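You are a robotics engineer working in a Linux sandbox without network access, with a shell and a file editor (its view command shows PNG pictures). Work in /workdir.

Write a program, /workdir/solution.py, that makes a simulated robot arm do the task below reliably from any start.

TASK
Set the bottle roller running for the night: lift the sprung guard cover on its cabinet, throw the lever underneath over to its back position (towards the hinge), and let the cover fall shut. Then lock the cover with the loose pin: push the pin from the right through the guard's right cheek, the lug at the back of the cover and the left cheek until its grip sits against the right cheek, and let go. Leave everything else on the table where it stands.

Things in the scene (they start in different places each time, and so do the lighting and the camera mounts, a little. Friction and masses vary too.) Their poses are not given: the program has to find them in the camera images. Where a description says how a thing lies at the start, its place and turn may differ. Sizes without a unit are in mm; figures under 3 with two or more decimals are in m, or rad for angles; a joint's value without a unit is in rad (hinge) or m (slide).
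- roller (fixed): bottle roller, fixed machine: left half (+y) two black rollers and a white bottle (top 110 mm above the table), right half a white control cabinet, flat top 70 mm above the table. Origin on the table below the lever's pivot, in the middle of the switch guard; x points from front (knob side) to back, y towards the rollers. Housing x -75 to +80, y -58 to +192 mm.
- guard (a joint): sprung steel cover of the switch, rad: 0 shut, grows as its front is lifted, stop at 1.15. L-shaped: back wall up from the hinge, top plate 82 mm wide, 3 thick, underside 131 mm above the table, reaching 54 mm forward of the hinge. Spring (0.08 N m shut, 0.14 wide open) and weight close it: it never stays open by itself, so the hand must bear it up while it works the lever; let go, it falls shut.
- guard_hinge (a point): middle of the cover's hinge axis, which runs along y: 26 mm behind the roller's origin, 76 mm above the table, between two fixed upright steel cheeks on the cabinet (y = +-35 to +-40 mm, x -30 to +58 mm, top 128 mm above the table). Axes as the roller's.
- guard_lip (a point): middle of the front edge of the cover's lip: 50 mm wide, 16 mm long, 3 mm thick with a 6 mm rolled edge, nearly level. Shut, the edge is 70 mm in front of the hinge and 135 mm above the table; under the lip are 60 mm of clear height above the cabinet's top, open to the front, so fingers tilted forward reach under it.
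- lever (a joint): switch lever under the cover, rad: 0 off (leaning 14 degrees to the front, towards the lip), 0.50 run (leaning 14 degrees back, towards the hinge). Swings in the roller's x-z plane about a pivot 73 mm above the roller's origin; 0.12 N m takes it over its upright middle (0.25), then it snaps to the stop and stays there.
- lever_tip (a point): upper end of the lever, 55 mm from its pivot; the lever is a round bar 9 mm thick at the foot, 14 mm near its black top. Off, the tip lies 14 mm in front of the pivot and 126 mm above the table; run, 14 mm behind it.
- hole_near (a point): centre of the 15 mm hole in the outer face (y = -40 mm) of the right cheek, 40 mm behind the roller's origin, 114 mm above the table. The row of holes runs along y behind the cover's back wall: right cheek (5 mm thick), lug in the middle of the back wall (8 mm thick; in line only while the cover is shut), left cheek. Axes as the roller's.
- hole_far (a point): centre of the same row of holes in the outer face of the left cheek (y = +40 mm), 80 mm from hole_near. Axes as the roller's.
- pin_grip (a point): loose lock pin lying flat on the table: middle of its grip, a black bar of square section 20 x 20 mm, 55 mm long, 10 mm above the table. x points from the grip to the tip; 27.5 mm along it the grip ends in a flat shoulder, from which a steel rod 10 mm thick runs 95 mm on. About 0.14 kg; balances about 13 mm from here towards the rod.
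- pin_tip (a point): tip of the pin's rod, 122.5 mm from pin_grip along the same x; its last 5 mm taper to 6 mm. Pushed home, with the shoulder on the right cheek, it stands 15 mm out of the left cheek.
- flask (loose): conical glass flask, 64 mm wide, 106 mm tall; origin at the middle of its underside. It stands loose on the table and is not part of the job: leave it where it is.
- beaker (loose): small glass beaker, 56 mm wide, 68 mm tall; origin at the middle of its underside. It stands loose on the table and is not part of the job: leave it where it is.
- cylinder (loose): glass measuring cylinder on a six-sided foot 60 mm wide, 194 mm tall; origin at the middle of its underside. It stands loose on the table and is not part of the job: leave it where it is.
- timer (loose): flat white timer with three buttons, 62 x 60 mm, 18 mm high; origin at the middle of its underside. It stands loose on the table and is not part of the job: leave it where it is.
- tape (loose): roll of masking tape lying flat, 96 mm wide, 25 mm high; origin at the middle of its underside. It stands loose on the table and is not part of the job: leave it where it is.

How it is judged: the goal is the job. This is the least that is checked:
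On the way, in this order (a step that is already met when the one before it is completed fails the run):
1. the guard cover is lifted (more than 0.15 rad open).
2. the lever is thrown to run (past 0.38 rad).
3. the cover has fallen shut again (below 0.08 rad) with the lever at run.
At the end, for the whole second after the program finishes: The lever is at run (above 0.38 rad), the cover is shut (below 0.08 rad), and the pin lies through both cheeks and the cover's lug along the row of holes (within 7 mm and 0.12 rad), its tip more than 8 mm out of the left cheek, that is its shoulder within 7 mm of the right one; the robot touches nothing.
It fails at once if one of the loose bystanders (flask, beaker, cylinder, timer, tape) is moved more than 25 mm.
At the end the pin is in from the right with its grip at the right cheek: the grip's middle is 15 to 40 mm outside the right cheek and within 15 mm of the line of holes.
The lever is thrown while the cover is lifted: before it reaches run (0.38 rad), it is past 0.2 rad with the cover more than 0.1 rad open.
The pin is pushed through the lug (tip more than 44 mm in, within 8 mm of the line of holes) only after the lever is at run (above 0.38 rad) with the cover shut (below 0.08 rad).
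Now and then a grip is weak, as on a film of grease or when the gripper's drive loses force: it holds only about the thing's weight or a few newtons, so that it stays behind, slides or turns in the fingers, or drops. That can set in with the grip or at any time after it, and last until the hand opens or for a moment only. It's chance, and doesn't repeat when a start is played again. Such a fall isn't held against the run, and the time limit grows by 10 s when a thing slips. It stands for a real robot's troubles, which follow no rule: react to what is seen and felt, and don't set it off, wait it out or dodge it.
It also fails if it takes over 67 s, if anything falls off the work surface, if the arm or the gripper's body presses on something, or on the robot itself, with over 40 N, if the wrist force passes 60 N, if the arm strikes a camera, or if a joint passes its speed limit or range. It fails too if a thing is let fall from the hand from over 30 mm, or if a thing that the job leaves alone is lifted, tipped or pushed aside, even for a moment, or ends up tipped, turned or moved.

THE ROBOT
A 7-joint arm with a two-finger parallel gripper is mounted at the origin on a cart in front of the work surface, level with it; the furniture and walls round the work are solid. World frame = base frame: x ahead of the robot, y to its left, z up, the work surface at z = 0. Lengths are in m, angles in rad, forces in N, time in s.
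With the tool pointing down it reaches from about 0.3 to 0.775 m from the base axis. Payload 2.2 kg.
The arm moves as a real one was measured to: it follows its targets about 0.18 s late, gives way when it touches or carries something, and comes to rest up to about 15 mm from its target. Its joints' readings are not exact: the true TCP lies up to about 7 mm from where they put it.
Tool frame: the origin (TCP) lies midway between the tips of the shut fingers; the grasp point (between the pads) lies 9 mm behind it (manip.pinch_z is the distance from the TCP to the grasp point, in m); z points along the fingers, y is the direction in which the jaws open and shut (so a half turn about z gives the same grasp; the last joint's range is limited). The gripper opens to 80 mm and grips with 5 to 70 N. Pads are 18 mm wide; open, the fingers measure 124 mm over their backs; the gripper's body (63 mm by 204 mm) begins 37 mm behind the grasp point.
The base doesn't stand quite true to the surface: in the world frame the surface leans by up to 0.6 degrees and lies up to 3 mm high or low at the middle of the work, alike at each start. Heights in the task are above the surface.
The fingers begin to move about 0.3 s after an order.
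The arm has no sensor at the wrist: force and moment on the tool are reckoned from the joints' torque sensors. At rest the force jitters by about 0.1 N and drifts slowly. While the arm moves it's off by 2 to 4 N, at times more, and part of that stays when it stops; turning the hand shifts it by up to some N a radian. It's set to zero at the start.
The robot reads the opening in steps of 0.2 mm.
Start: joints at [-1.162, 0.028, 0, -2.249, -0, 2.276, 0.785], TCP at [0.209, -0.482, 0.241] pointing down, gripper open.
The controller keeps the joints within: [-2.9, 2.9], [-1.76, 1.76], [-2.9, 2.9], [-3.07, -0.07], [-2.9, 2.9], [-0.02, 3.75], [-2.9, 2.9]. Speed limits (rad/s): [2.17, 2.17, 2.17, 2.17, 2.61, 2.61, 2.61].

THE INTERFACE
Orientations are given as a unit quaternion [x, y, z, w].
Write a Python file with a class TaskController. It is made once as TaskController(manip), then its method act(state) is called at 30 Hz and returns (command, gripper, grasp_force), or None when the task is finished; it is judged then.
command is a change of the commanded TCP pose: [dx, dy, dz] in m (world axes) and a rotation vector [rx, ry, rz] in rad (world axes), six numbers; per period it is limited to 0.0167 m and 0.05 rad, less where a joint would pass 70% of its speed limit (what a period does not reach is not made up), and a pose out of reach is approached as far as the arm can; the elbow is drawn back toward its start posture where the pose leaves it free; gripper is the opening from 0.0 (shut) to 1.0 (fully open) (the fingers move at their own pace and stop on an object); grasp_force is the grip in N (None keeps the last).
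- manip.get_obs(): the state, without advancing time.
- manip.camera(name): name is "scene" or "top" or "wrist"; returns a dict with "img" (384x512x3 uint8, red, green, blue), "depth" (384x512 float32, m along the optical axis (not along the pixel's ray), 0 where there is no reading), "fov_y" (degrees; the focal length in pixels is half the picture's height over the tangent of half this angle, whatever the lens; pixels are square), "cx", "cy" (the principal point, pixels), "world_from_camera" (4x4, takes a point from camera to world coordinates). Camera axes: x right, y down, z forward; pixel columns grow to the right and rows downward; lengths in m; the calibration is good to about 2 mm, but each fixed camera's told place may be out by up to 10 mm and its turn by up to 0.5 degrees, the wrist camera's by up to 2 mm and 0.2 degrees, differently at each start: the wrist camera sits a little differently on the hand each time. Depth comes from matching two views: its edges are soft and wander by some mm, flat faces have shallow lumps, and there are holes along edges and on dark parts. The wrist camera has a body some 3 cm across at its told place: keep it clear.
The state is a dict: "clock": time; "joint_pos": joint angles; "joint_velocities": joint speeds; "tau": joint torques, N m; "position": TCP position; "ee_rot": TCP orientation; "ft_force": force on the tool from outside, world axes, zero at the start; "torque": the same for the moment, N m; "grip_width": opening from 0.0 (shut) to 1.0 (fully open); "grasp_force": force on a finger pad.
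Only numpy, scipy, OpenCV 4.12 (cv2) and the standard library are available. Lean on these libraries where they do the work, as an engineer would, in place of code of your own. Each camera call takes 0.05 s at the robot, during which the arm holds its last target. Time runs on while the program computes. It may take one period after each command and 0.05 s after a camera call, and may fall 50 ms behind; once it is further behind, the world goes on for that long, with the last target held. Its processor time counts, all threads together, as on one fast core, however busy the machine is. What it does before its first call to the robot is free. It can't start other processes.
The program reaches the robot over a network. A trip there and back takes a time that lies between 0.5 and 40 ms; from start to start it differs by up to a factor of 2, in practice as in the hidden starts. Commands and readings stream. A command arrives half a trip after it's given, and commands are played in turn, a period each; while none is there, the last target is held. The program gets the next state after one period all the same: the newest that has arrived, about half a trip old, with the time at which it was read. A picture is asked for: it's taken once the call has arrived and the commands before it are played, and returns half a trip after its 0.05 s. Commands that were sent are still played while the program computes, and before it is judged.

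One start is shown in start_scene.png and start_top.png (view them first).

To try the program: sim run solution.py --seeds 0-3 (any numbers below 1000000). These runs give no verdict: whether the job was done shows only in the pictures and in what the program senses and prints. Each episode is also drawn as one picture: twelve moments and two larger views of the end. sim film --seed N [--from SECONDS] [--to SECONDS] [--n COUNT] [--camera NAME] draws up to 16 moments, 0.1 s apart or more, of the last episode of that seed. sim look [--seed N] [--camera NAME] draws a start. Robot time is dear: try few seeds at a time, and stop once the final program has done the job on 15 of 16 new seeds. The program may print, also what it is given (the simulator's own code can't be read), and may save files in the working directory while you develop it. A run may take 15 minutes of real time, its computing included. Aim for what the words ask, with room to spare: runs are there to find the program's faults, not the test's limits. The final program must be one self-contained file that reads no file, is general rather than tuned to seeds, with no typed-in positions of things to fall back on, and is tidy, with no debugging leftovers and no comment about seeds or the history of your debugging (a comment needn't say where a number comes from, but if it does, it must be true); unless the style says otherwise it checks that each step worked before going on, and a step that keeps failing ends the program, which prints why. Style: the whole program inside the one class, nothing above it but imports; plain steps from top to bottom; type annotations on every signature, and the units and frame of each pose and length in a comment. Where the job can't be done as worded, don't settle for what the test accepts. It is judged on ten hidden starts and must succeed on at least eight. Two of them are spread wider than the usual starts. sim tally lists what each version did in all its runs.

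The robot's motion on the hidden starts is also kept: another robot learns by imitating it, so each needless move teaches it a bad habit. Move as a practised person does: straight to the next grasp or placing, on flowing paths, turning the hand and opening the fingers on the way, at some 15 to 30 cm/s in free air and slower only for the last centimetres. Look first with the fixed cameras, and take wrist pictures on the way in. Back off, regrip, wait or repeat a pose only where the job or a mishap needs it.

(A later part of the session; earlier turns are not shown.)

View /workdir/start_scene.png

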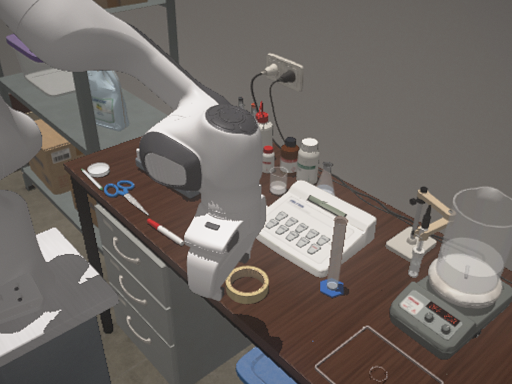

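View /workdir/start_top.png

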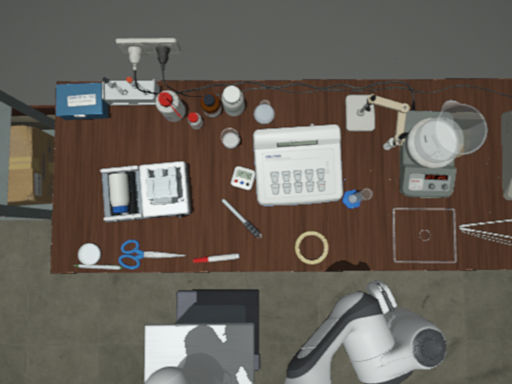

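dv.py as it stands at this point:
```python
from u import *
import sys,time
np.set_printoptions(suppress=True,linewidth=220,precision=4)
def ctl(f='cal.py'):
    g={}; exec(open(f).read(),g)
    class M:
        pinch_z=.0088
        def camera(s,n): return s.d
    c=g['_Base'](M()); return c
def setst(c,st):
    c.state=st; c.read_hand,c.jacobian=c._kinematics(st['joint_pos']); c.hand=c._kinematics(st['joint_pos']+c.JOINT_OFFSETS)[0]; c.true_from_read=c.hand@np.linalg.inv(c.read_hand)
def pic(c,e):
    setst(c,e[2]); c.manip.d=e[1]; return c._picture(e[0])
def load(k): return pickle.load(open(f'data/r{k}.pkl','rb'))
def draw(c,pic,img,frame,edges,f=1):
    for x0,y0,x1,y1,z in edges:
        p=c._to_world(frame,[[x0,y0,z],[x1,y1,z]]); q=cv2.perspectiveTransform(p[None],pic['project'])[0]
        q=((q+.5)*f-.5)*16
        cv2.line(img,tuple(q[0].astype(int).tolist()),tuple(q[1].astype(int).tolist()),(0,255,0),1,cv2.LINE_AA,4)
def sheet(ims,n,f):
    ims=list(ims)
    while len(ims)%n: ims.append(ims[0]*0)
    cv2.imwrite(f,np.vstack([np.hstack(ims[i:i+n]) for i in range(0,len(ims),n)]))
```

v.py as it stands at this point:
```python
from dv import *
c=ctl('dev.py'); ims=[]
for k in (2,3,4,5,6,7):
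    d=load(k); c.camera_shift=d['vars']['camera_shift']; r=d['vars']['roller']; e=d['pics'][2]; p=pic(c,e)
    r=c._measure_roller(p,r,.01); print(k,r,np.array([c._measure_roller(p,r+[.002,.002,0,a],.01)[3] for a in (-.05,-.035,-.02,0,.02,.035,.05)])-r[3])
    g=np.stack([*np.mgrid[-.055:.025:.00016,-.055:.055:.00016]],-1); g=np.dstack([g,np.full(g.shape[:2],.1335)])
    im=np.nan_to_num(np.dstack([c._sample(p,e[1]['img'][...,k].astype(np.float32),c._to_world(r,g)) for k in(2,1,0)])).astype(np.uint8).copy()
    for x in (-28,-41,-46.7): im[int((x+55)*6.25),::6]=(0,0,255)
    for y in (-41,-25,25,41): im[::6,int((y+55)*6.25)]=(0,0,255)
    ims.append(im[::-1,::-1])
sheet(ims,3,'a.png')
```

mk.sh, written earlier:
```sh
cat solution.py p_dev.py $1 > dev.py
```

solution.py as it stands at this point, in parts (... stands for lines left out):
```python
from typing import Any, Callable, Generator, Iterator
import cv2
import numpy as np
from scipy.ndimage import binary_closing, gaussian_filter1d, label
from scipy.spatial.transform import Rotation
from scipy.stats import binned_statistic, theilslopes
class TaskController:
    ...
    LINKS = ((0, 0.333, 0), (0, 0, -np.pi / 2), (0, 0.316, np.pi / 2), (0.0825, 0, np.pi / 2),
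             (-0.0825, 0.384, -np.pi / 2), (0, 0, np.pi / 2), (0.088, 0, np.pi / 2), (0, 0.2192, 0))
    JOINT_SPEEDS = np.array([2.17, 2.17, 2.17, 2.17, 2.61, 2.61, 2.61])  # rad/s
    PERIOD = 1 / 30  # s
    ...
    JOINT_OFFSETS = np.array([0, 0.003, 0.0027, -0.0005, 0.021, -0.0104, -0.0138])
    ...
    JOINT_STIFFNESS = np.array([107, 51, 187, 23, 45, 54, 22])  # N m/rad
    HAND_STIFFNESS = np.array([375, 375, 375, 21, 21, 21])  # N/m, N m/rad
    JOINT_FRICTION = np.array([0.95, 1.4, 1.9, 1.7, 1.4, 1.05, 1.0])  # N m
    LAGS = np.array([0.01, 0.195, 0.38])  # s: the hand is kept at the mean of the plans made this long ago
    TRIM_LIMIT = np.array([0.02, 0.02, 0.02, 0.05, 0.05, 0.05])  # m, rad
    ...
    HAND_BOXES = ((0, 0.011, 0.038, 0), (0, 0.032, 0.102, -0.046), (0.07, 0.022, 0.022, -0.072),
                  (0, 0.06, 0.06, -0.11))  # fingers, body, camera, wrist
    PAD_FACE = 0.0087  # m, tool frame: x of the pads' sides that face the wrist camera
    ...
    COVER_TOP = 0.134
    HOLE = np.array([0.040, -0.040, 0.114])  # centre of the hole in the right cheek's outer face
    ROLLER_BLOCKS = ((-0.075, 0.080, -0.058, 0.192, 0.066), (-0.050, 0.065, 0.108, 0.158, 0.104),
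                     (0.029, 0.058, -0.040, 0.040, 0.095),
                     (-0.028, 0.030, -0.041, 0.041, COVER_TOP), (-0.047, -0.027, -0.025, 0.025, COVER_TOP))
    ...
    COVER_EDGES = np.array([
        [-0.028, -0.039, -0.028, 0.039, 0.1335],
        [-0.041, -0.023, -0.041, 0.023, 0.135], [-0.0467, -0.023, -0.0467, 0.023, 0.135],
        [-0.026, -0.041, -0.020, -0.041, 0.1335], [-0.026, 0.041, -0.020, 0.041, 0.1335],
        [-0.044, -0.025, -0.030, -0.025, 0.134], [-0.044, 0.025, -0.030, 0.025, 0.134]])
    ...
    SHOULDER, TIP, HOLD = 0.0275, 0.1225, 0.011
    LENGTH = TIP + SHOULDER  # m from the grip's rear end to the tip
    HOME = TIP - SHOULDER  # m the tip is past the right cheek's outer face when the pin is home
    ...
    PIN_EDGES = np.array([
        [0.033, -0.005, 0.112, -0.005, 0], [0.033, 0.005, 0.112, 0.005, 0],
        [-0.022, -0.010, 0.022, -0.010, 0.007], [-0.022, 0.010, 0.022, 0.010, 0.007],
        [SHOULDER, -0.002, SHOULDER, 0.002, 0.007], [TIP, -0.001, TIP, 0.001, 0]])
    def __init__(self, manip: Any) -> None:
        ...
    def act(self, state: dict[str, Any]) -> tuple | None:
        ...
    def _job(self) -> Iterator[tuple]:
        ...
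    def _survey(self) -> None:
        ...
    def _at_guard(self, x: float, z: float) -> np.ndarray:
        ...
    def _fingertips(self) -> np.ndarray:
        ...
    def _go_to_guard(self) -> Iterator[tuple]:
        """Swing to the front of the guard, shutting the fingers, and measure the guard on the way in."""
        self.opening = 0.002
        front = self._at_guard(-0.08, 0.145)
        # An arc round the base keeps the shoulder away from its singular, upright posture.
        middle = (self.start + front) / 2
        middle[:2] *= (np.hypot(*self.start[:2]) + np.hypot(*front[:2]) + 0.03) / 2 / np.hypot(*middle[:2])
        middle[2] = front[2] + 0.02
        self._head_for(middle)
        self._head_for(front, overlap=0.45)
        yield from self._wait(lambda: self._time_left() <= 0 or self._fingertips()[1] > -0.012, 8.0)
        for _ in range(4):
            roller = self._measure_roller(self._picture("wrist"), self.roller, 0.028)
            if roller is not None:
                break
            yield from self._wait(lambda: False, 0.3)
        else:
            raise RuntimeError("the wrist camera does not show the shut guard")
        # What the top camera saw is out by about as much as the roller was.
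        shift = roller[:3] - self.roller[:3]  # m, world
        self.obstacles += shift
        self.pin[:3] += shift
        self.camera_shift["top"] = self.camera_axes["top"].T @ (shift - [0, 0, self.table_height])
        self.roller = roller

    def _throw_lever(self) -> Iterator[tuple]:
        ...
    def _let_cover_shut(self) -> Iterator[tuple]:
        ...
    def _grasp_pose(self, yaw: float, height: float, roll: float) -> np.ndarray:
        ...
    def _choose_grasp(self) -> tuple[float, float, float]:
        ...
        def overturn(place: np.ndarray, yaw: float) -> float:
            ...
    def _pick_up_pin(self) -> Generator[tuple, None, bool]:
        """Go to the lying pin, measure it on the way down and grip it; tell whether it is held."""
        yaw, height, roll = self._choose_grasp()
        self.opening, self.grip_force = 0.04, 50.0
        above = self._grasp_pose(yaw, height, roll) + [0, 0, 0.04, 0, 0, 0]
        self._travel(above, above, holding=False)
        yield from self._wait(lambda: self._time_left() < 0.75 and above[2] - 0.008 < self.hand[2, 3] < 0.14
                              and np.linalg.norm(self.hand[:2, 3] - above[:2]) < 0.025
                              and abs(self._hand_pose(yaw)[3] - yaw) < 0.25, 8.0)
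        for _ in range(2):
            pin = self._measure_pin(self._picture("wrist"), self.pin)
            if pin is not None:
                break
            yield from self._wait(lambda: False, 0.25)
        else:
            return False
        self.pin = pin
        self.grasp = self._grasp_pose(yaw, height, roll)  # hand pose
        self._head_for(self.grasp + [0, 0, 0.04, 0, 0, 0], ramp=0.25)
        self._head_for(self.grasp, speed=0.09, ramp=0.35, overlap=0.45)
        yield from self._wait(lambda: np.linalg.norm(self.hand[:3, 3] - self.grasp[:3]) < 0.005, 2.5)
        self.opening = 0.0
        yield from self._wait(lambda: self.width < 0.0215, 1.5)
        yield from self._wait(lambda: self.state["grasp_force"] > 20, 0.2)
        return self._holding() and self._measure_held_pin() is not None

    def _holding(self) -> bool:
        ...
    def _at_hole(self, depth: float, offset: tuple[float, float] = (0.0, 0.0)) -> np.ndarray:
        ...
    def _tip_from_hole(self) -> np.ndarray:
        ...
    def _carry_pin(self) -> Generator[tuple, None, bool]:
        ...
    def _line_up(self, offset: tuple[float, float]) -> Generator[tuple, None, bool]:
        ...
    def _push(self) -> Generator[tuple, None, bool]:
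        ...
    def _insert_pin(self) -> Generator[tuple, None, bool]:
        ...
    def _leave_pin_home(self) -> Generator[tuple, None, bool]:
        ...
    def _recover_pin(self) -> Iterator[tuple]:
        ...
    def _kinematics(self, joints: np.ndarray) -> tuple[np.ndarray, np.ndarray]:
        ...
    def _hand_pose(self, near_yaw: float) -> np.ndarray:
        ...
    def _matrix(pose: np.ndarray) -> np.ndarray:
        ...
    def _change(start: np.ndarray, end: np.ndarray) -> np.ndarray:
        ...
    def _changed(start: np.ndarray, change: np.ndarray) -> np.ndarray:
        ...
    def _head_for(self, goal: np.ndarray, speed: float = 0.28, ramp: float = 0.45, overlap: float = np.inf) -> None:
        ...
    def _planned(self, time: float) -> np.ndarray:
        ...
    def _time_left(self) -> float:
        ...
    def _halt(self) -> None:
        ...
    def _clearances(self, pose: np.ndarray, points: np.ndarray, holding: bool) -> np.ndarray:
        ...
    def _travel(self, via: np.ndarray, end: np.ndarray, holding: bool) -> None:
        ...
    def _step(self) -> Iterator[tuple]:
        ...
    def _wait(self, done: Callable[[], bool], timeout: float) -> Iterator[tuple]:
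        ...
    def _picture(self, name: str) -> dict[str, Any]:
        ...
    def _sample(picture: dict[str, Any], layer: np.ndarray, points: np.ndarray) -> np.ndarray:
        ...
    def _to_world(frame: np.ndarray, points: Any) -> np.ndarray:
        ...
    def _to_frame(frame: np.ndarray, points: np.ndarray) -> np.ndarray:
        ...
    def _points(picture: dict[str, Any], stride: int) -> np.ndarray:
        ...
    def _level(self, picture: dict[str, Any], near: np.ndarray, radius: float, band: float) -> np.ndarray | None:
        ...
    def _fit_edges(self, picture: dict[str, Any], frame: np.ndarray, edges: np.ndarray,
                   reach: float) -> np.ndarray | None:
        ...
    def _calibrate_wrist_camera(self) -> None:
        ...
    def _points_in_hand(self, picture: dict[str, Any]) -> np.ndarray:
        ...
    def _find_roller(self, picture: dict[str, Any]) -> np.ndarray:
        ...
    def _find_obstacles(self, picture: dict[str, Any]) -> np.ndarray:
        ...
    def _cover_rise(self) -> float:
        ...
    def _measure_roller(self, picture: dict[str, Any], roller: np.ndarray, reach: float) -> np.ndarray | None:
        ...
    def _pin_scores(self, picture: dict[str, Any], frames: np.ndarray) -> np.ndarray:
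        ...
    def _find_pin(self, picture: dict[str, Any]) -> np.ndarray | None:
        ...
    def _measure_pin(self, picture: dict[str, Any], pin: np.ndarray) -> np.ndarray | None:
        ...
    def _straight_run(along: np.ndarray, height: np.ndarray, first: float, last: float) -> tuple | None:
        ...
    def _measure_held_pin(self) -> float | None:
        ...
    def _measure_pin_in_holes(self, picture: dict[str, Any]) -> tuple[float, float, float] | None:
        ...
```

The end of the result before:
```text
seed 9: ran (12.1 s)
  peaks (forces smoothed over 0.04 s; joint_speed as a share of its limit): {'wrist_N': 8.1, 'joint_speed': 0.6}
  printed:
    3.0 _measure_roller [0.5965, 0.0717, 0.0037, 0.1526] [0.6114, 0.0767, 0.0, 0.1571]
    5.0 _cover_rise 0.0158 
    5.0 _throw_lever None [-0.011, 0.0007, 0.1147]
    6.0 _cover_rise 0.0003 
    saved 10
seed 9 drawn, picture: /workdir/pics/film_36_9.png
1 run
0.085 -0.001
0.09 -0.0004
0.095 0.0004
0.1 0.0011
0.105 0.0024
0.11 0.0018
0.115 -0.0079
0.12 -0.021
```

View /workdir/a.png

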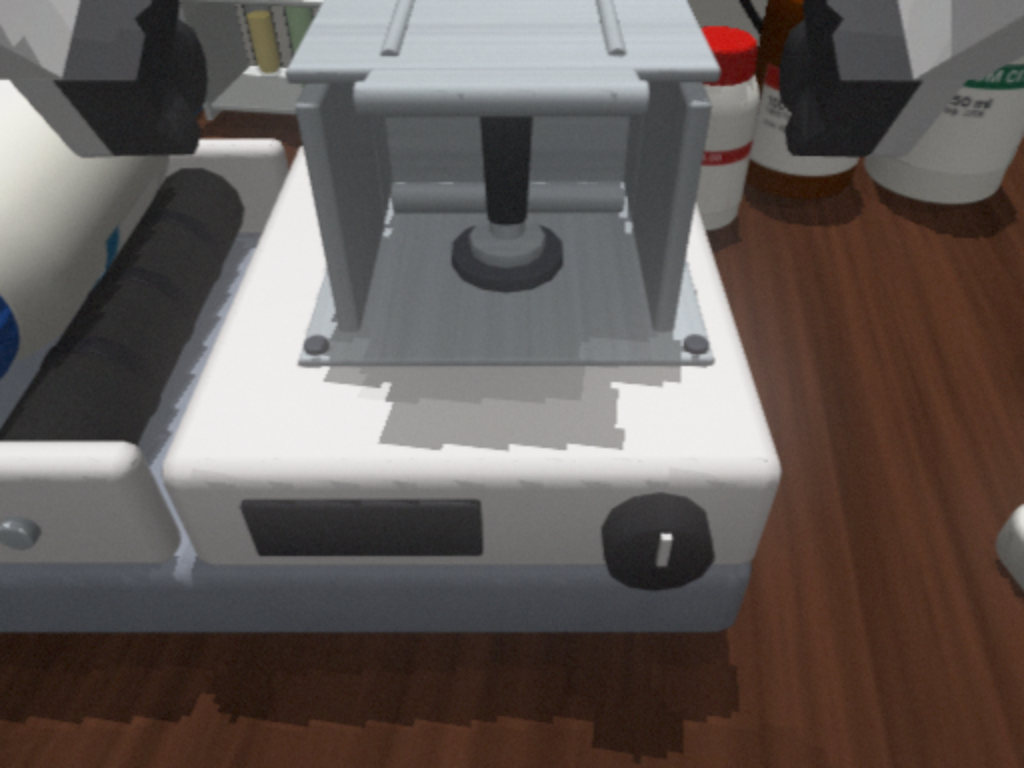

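```bash
cd /workdir; python3 - <<'E'
exec(open('ed.py').read())
rep("self._time_left() <= 0 or self._fingertips()[1] > -0.012, 8.0)","self._time_left() <= 0 or self._fingertips()[1] > -0.03, 8.0)")
rep("self.grasp[:3]) < 0.005, 2.5)","self.grasp[:3]) < 0.007, 2.5)")
save()
E
sh mk.sh; cat > sp.py <<'E'
from dv import *
ims=[]
for k in sys.argv[1:]:
    L=load(int(k))['log']; t=np.array([l['st']['clock'] for l in L]); P=np.array([l['hand'][:3,3] for l in L]); v=np.linalg.norm(np.gradient(P,t,axis=0),axis=1)
    Rr=R.from_matrix([l['hand'][:3,:3] for l in L]); w=np.r_[0,(Rr[1:]*Rr[:-1].inv()).magnitude()/np.diff(t)]
    im=np.full((200,1600,3),255,np.uint8)
    for s in range(27): cv2.line(im,(s*60,0),(s*60,199),(225,225,225))
    for y in (.1,.2,.3): cv2.line(im,(0,int(195-y*500)),(1599,int(195-y*500)),(225,225,225))
    for y,col in ((v,(0,0,0)),(w*.2,(0,160,0)),(P[:,2],(255,0,0)),(np.array([l['st']['grip_width']*.08 for l in L]),(0,0,255))): cv2.polylines(im,[np.c_[t*60,195-y*500].astype(np.int32)],False,col,1,cv2.LINE_AA)
    cv2.putText(im,k,(1540,30),0,.8,(0,0,0)); ims.append(im)
cv2.imwrite('a.png',np.vstack(ims))
E
sim run dev.py --seeds 100-105 | grep -v _travel; python3 sp.py 11 12 13 14 15 16
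```

View /workdir/a.png

```text
seed 100: ran (17.02 s, 0.5 s of it while the program computed)
  peaks (forces smoothed over 0.04 s; joint_speed as a share of its limit): {'wrist_N': 7.85, 'joint_speed': 0.35}
  printed:
    3.4 _measure_roller [0.5941, 0.1062, 0.0032, -0.1773] [0.5926, 0.0887, 0.0, -0.1571]
    5.5 _cover_rise 0.0159 
    5.5 _throw_lever None [-0.0108, 0.0003, 0.1141]
    6.5 _cover_rise 0.0006 
    6.5 _choose_grasp (-1.5359, 0.004, 0) -1
    8.3 _measure_pin [0.4558, -0.1749, 0.013, 1.5971] [0.4559, -0.1698, 0.0132, 1.6057]
    9.8 _measure_held_pin 0.1141 ([-0.114, 0.0, -0.0055], -0.0029, 0.0196)
    10.4 _measure_held_pin 0.0012 ([-0.1141, 0.0, -0.0066], 0.0065, 0.0196)
    11.2 _measure_held_pin 0.001 ([-0.114, 0.0, -0.0056], -0.0016, 0.0196)
    11.9 _measure_held_pin 0.0001 ([-0.114, 0.0, -0.0055], -0.002, 0.0196)
    12.2 _line_up True [0.0017, -0.0157, 0.0004]
    14.2 _push True [0.0004, 0.0945, -0.0011]
    15.5 _measure_pin_in_holes (0.0937, 0.0045, 0.0666) 
    Done: the lever is thrown, the cover is shut and the pin is home.
    saved 14
seed 101: ran (15.57 s, 0.16 s of it while the program computed)
  peaks (forces smoothed over 0.04 s; joint_speed as a share of its limit): {'wrist_N': 8.77, 'joint_speed': 0.58}
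  printed:
    2.8 _measure_roller [0.5459, 0.0468, 0.0022, 0.211] [0.5505, 0.0453, 0.0, 0.2094]
    4.9 _cover_rise 0.0165 
    4.9 _throw_lever None [-0.0101, 0.0001, 0.1142]
    5.8 _cover_rise 0.0006 
    5.8 _choose_grasp (-0.7679, 0.01, 0.26) -1
    7.0 _measure_pin [0.488, -0.1021, 0.0111, 2.378] [0.4832, -0.1, 0.0122, 2.3736]
    8.4 _measure_held_pin 0.1129 ([-0.1129, 0.0, -0.0004], -0.0066, 0.0209)
    8.9 _measure_held_pin 0.0008 ([-0.113, 0.0, -0.0012], -0.0006, 0.0206)
    10.1 _measure_held_pin 0.0011 ([-0.1129, 0.0, -0.0001], -0.0088, 0.0206)
    10.8 _measure_held_pin 0.0013 ([-0.113, 0.0, -0.0014], 0.0011, 0.0206)
    10.8 _line_up True [0.0001, -0.0126, -0.0005]
    12.9 _push True [-0.0005, 0.0956, -0.0004]
    14.2 _measure_pin_in_holes (0.0937, 0.0039, 0.068) 
    Done: the lever is thrown, the cover is shut and the pin is home.
    saved 13
seed 102: ran (17.17 s, 0.5 s of it while the program computed)
  peaks (forces smoothed over 0.04 s; joint_speed as a share of its limit): {'wrist_N': 9.37, 'joint_speed': 0.37}
  printed:
    3.4 _measure_roller [0.5547, 0.1045, 0.0005, -0.0641] [0.5669, 0.1121, 0.0, -0.0524]
    5.5 _cover_rise 0.0165 
    5.5 _throw_lever None [-0.0098, 0.0001, 0.1157]
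    6.5 _cover_rise 0.0005 
    6.5 _choose_grasp (-1.2566, 0.004, 0) -1
    8.5 _measure_pin [0.4618, -0.3488, 0.0095, 1.9412] [0.4591, -0.3563, 0.0105, 1.885]
    9.9 _measure_held_pin 0.1122 ([-0.112, 0.0, -0.0067], -0.0022, 0.0196)
    10.5 _measure_held_pin 0.0005 ([-0.112, 0.0, -0.0072], 0.0017, 0.0196)
    11.7 _measure_held_pin 0.0005 ([-0.112, 0.0, -0.0066], -0.0026, 0.0196)
    12.4 _measure_held_pin 0.0 ([-0.112, 0.0, -0.0067], -0.0024, 0.0196)
    12.4 _line_up True [-0.0001, -0.015, -0.0018]
    14.5 _push True [0.0007, 0.0947, -0.0013]
    15.7 _measure_pin_in_holes (0.0936, 0.004, 0.0684) 
    Done: the lever is thrown, the cover is shut and the pin is home.
    saved 12
seed 103: ran (16.47 s, 0.44 s of it while the program computed)
  peaks (forces smoothed over 0.04 s; joint_speed as a share of its limit): {'wrist_N': 7.64, 'joint_speed': 0.58}
  printed:
    3.0 _measure_roller [0.5638, 0.0645, 0.0015, 0.1887] [0.5665, 0.0853, 0.0, 0.2094]
    5.2 _cover_rise 0.0168 
    5.2 _throw_lever None [-0.0097, 0.0001, 0.1148]
    6.2 _cover_rise 0.0008 
    6.2 _choose_grasp (1.5359, 0.004, 0) 1
    7.6 _measure_pin [0.4353, -0.0979, 0.0098, 1.5517] [0.4303, -0.1069, 0.0115, 1.5359]
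    9.0 _measure_held_pin 0.1132 ([0.113, 0.0, -0.007], -0.0004, 0.0196)
    9.5 _measure_held_pin 0.0 ([0.113, 0.0, -0.007], -0.0008, 0.0196)
    10.8 _measure_held_pin 0.0 ([0.113, 0.0, -0.007], -0.0003, 0.0196)
    11.5 _measure_held_pin 0.0 ([0.113, 0.0, -0.0069], -0.0003, 0.0196)
    11.7 _line_up True [-0.0007, -0.0149, -0.0018]
    13.7 _push True [0.0008, 0.0943, 0.0003]
    15.0 _measure_pin_in_holes (0.0937, 0.0034, 0.0619) 
    Done: the lever is thrown, the cover is shut and the pin is home.
    saved 11
seed 104: ran (16.13 s, 0.27 s of it while the program computed)
  peaks (forces smoothed over 0.04 s; joint_speed as a share of its limit): {'wrist_N': 8.83, 'joint_speed': 0.46}
  printed:
    3.4 _measure_roller [0.5949, 0.116, 0.0026, -0.1386] [0.5846, 0.1207, 0.0, -0.1571]
    5.5 _cover_rise 0.0164 
    5.5 _throw_lever None [-0.0105, 0.0004, 0.1142]
    6.5 _cover_rise 0.0008 
    6.5 _choose_grasp (-0.4189, 0.004, 0) -1
    7.4 _measure_pin [0.5222, -0.0376, 0.0117, 2.7391] [0.5166, -0.0384, 0.0126, 2.7227]
    8.8 _measure_held_pin 0.1121 ([-0.1119, 0.0, -0.0059], -0.0074, 0.0196)
    9.4 _measure_held_pin 0.0006 ([-0.112, 0.0, -0.0065], -0.0027, 0.0196)
    10.5 _measure_held_pin 0.0006 ([-0.1119, 0.0, -0.0059], -0.0071, 0.0196)
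    11.2 _measure_held_pin 0.0001 ([-0.1119, 0.0, -0.006], -0.0061, 0.0196)
    11.4 _line_up True [0.0009, -0.016, -0.0018]
    13.5 _push True [0.0004, 0.0943, -0.0002]
    14.8 _measure_pin_in_holes (0.0936, 0.0044, 0.0708) 
    Done: the lever is thrown, the cover is shut and the pin is home.
    saved 16
seed 105: ran (7.84 s, 0.14 s of it while the program computed)
  peaks (forces smoothed over 0.04 s; joint_speed as a share of its limit): {'wrist_N': 6.24, 'joint_speed': 0.27}
  printed:
    3.4 _measure_roller [0.5827, 0.1498, 0.0029, 0.0351] [0.5971, 0.1641, 0.0, 0.0524]
    5.5 _cover_rise 0.0166 
    5.5 _throw_lever None [-0.0091, -0.0001, 0.115]
    6.5 _cover_rise 0.0005 
    Stopped: the pin lies too close to other things for the hand to reach it.
    saved 15
seed 100 drawn, picture: /workdir/pics/film_42_100.png
seed 101 drawn, picture: /workdir/pics/film_42_101.png
seed 102 drawn, picture: /workdir/pics/film_42_102.png
seed 103 drawn, picture: /workdir/pics/film_42_103.png
seed 104 drawn, picture: /workdir/pics/film_42_104.png
seed 105 drawn, picture: /workdir/pics/film_42_105.png
6 run
```

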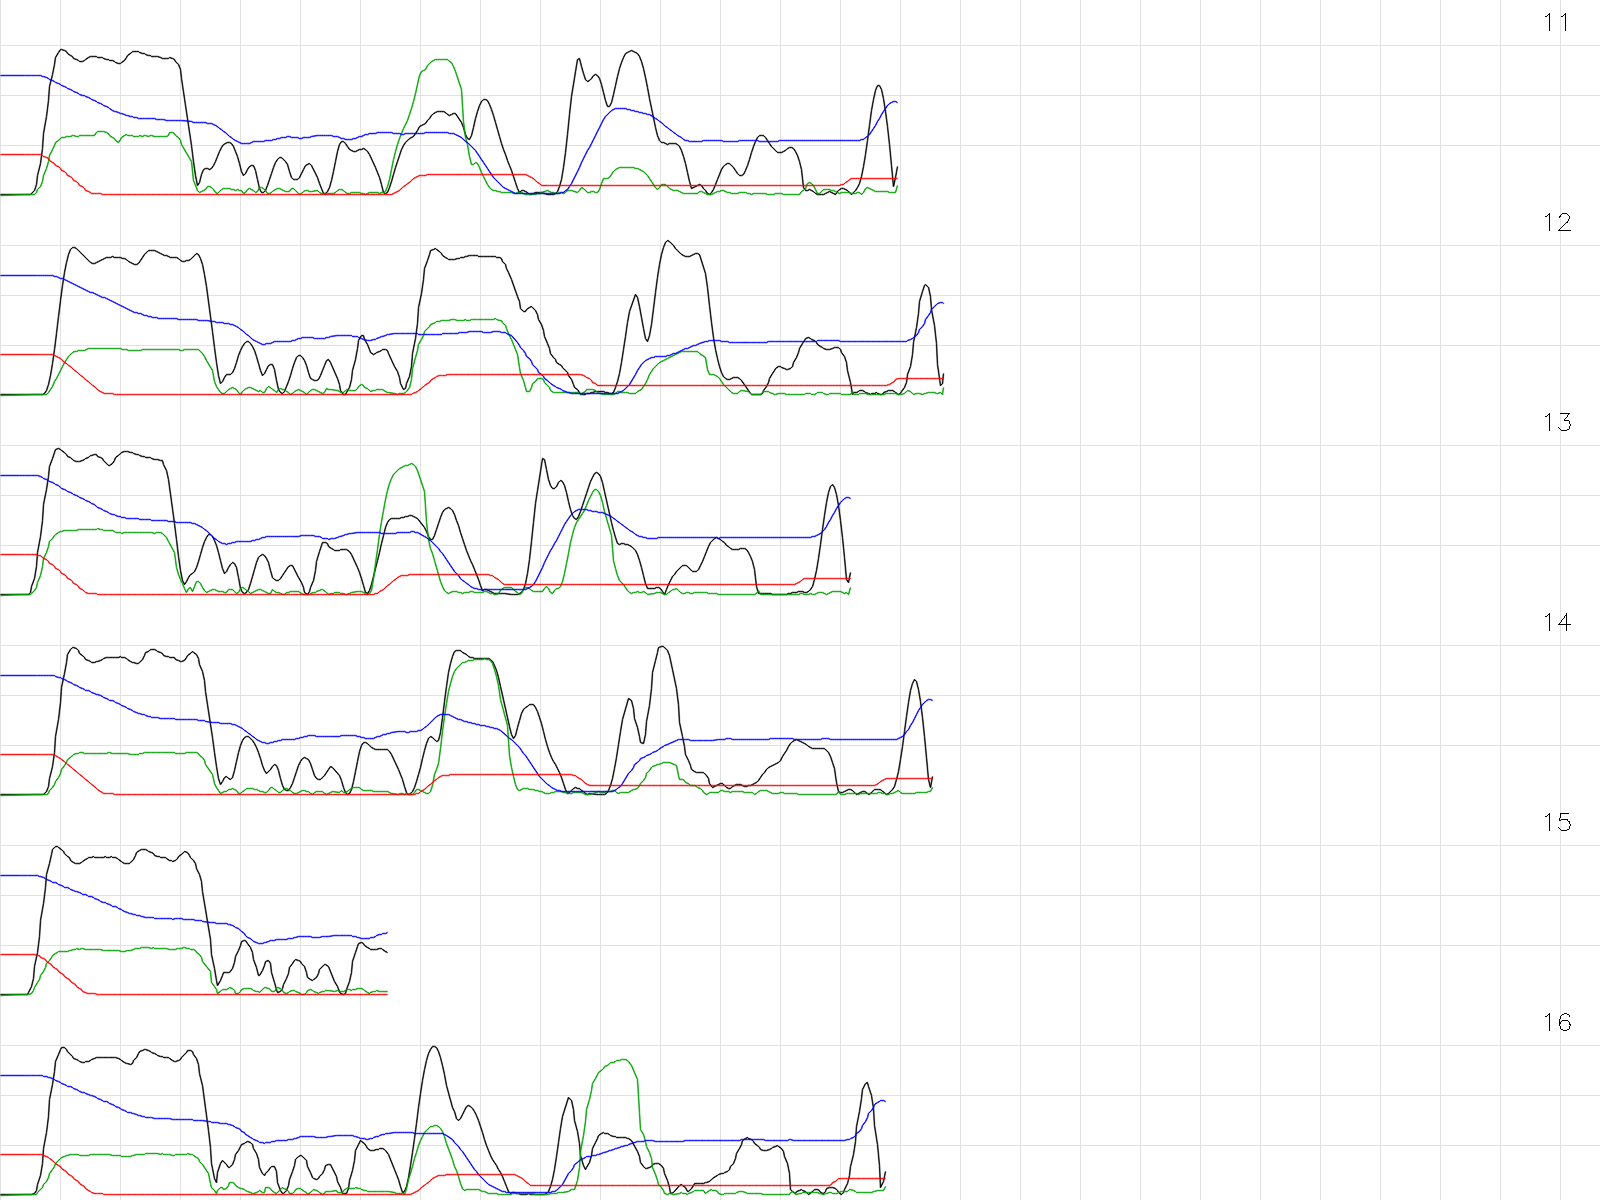

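```bash
cd /workdir; cat > v.py <<'E'
from dv import *
c=ctl('dev.py'); ims=[]
for k in (15,13):
    d=load(k); vars(c).update({a:d['vars'][a] for a in ('roller','pin','obstacles','camera_shift')}); p=pic(c,d['pics'][0]); im=cv2.resize(d['pics'][0][1]['img'][...,::-1],None,fx=5,fy=5,interpolation=cv2.INTER_CUBIC)
    for yaw in (c.pin[3],c.pin[3]+np.pi):
        G=c._grasp_pose(yaw,.004,0); cl=c._clearances(G,c.obstacles,False); i=np.argsort(cl)[:5]; print(k,c.pin,cl[i],c.obstacles[i].round(3).tolist())
        for q in cv2.perspectiveTransform(c.obstacles[cl<.006][None],p['project'])[0] if (cl<.006).any() else []: cv2.circle(im,(int(q[0]*5),int(q[1]*5)),3,(0,0,255),-1)
    draw(c,p,im,G[:4],[[-.032,-.102,.032,-.102,.046],[-.032,.102,.032,.102,.046],[-.032,-.102,-.032,.102,.046],[.032,-.102,.032,.102,.046]],5)
    ims.append(im[600:1450,800:1900])
cv2.imwrite('a.png',np.hstack(ims))
E
python3 v.py
```

View /workdir/a.png

```text
15 [ 0.4354 -0.4506  0.0129  1.6057] [-0.0325 -0.03   -0.0299 -0.0295 -0.0213] [[0.505, -0.449, 0.19], [0.499, -0.451, 0.187], [0.502, -0.451, 0.192], [0.511, -0.451, 0.185], [0.5, -0.448, 0.149]]
15 [ 0.4354 -0.4506  0.0129  1.6057] [-0.0325 -0.03   -0.0299 -0.0295 -0.0213] [[0.505, -0.449, 0.19], [0.499, -0.451, 0.187], [0.502, -0.451, 0.192], [0.511, -0.451, 0.185], [0.5, -0.448, 0.149]]
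13 [ 0.488  -0.1021  0.0111  2.378 ] [-0.0117 -0.0075 -0.0017 -0.0014  0.0001] [[0.533, -0.02, 0.072], [0.523, -0.014, 0.075], [0.53, -0.004, 0.096], [0.515, -0.014, 0.076], [0.533, -0.004, 0.096]]
13 [ 0.488  -0.1021  0.0111  2.378 ] [-0.0117 -0.0075 -0.0017 -0.0014  0.0001] [[0.533, -0.02, 0.072], [0.523, -0.014, 0.075], [0.53, -0.004, 0.096], [0.515, -0.014, 0.076], [0.533, -0.004, 0.096]]
```

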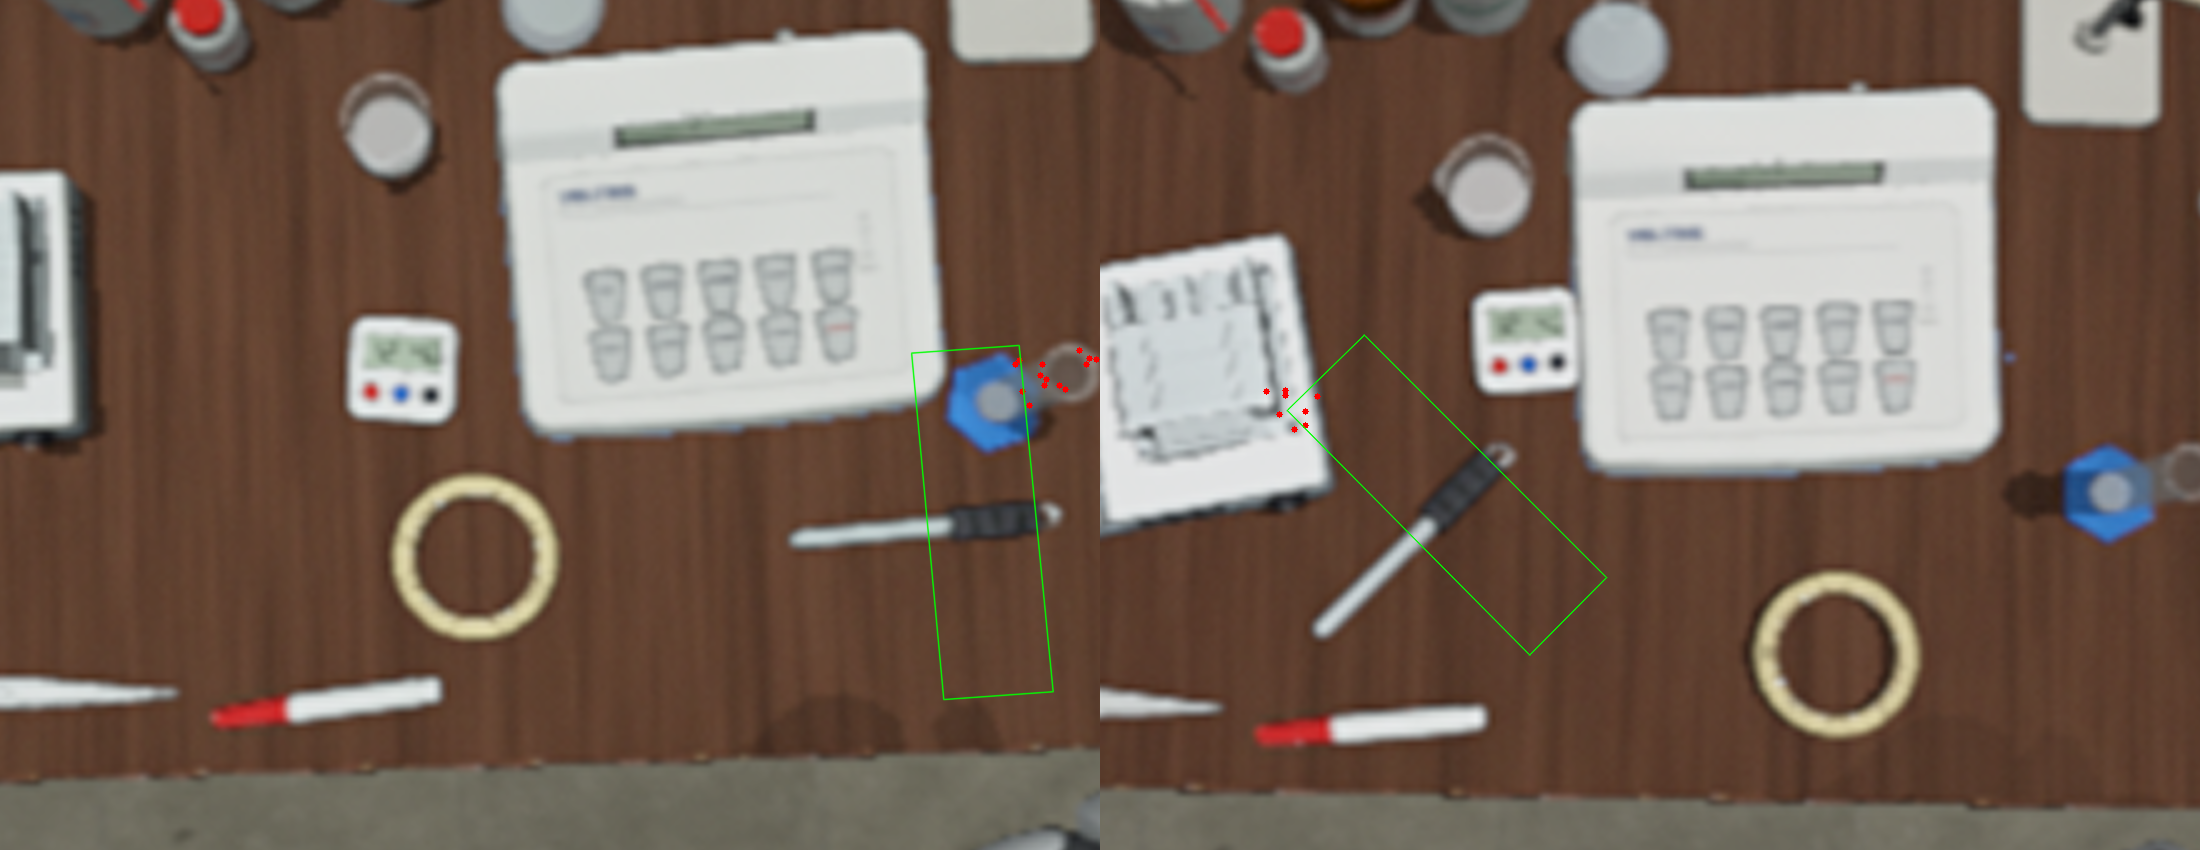

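```bash
cd /workdir; cat > v.py <<'E'
from dv import *
c=ctl('dev.py'); ims=[]
T=[pickle.load(open(f'data/g{k}.pkl','rb')) for k in range(24)]; E=[('top',g['top'],g['st']) for g in T]+[load(k)['pics'][0] for k in range(11,17)]
for e in E:
    p=pic(c,e); tb=c._level(p,np.r_[p['pose'][:2,3],0],.5,.03); cl=p['cloud']; cl[...,2]-=(cl[...,:2]-p['pose'][:2,3])@tb[:2]+tb[2]; pin=c._find_pin(p)
    z=cv2.medianBlur(np.nan_to_num(cl[...,2],nan=-1),3); wood=(abs(z)<.009)&(p['tint']>.08); bare=wood&(p['bright']<np.median(p['bright'][wood])+.5)
    x,y,zz=c._to_frame(pin,cl[~bare&np.isfinite(cl[...,2])]).T; o=(abs(y)>.02)|(x>.135)|(x<-.05)
    m=o&(abs(x-.011)<.016)&(abs(y)<.2)&(zz>-.05); print(abs(y[m]).min().round(3) if m.any() else None,np.hypot(np.clip(x,-.03,.122)-x,y)[o&(zz>-.05)].min().round(3),end=' | ')
    im=e[1]['img'][...,::-1].copy(); im[bare]=(0,70,0); ims.append(im[110:290,130:410])
sheet(ims,6,'a.png')
E
python3 v.py
```

View /workdir/a.png

```text
0.049 0.02 | 0.075 0.064 | 0.055 0.034 | 0.032 0.021 | 0.08 0.033 | 0.062 0.046 | 0.095 0.05 | 0.061 0.024 | 0.078 0.037 | 0.094 0.04 | 0.12 0.021 | 0.063 0.055 | 0.062 0.056 | 0.055 0.045 | 0.037 0.021 | 0.062 0.053 | 0.071 0.052 | 0.056 0.055 | 0.055 0.044 | 0.056 0.054 | 0.069 0.069 | 0.045 0.032 | 0.074 0.037 | 0.128 0.02 | 0.075 0.051 | 0.046 0.038 | 0.082 0.041 | 0.054 0.04 | 0.043 0.043 | 0.105 0.056 |
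```

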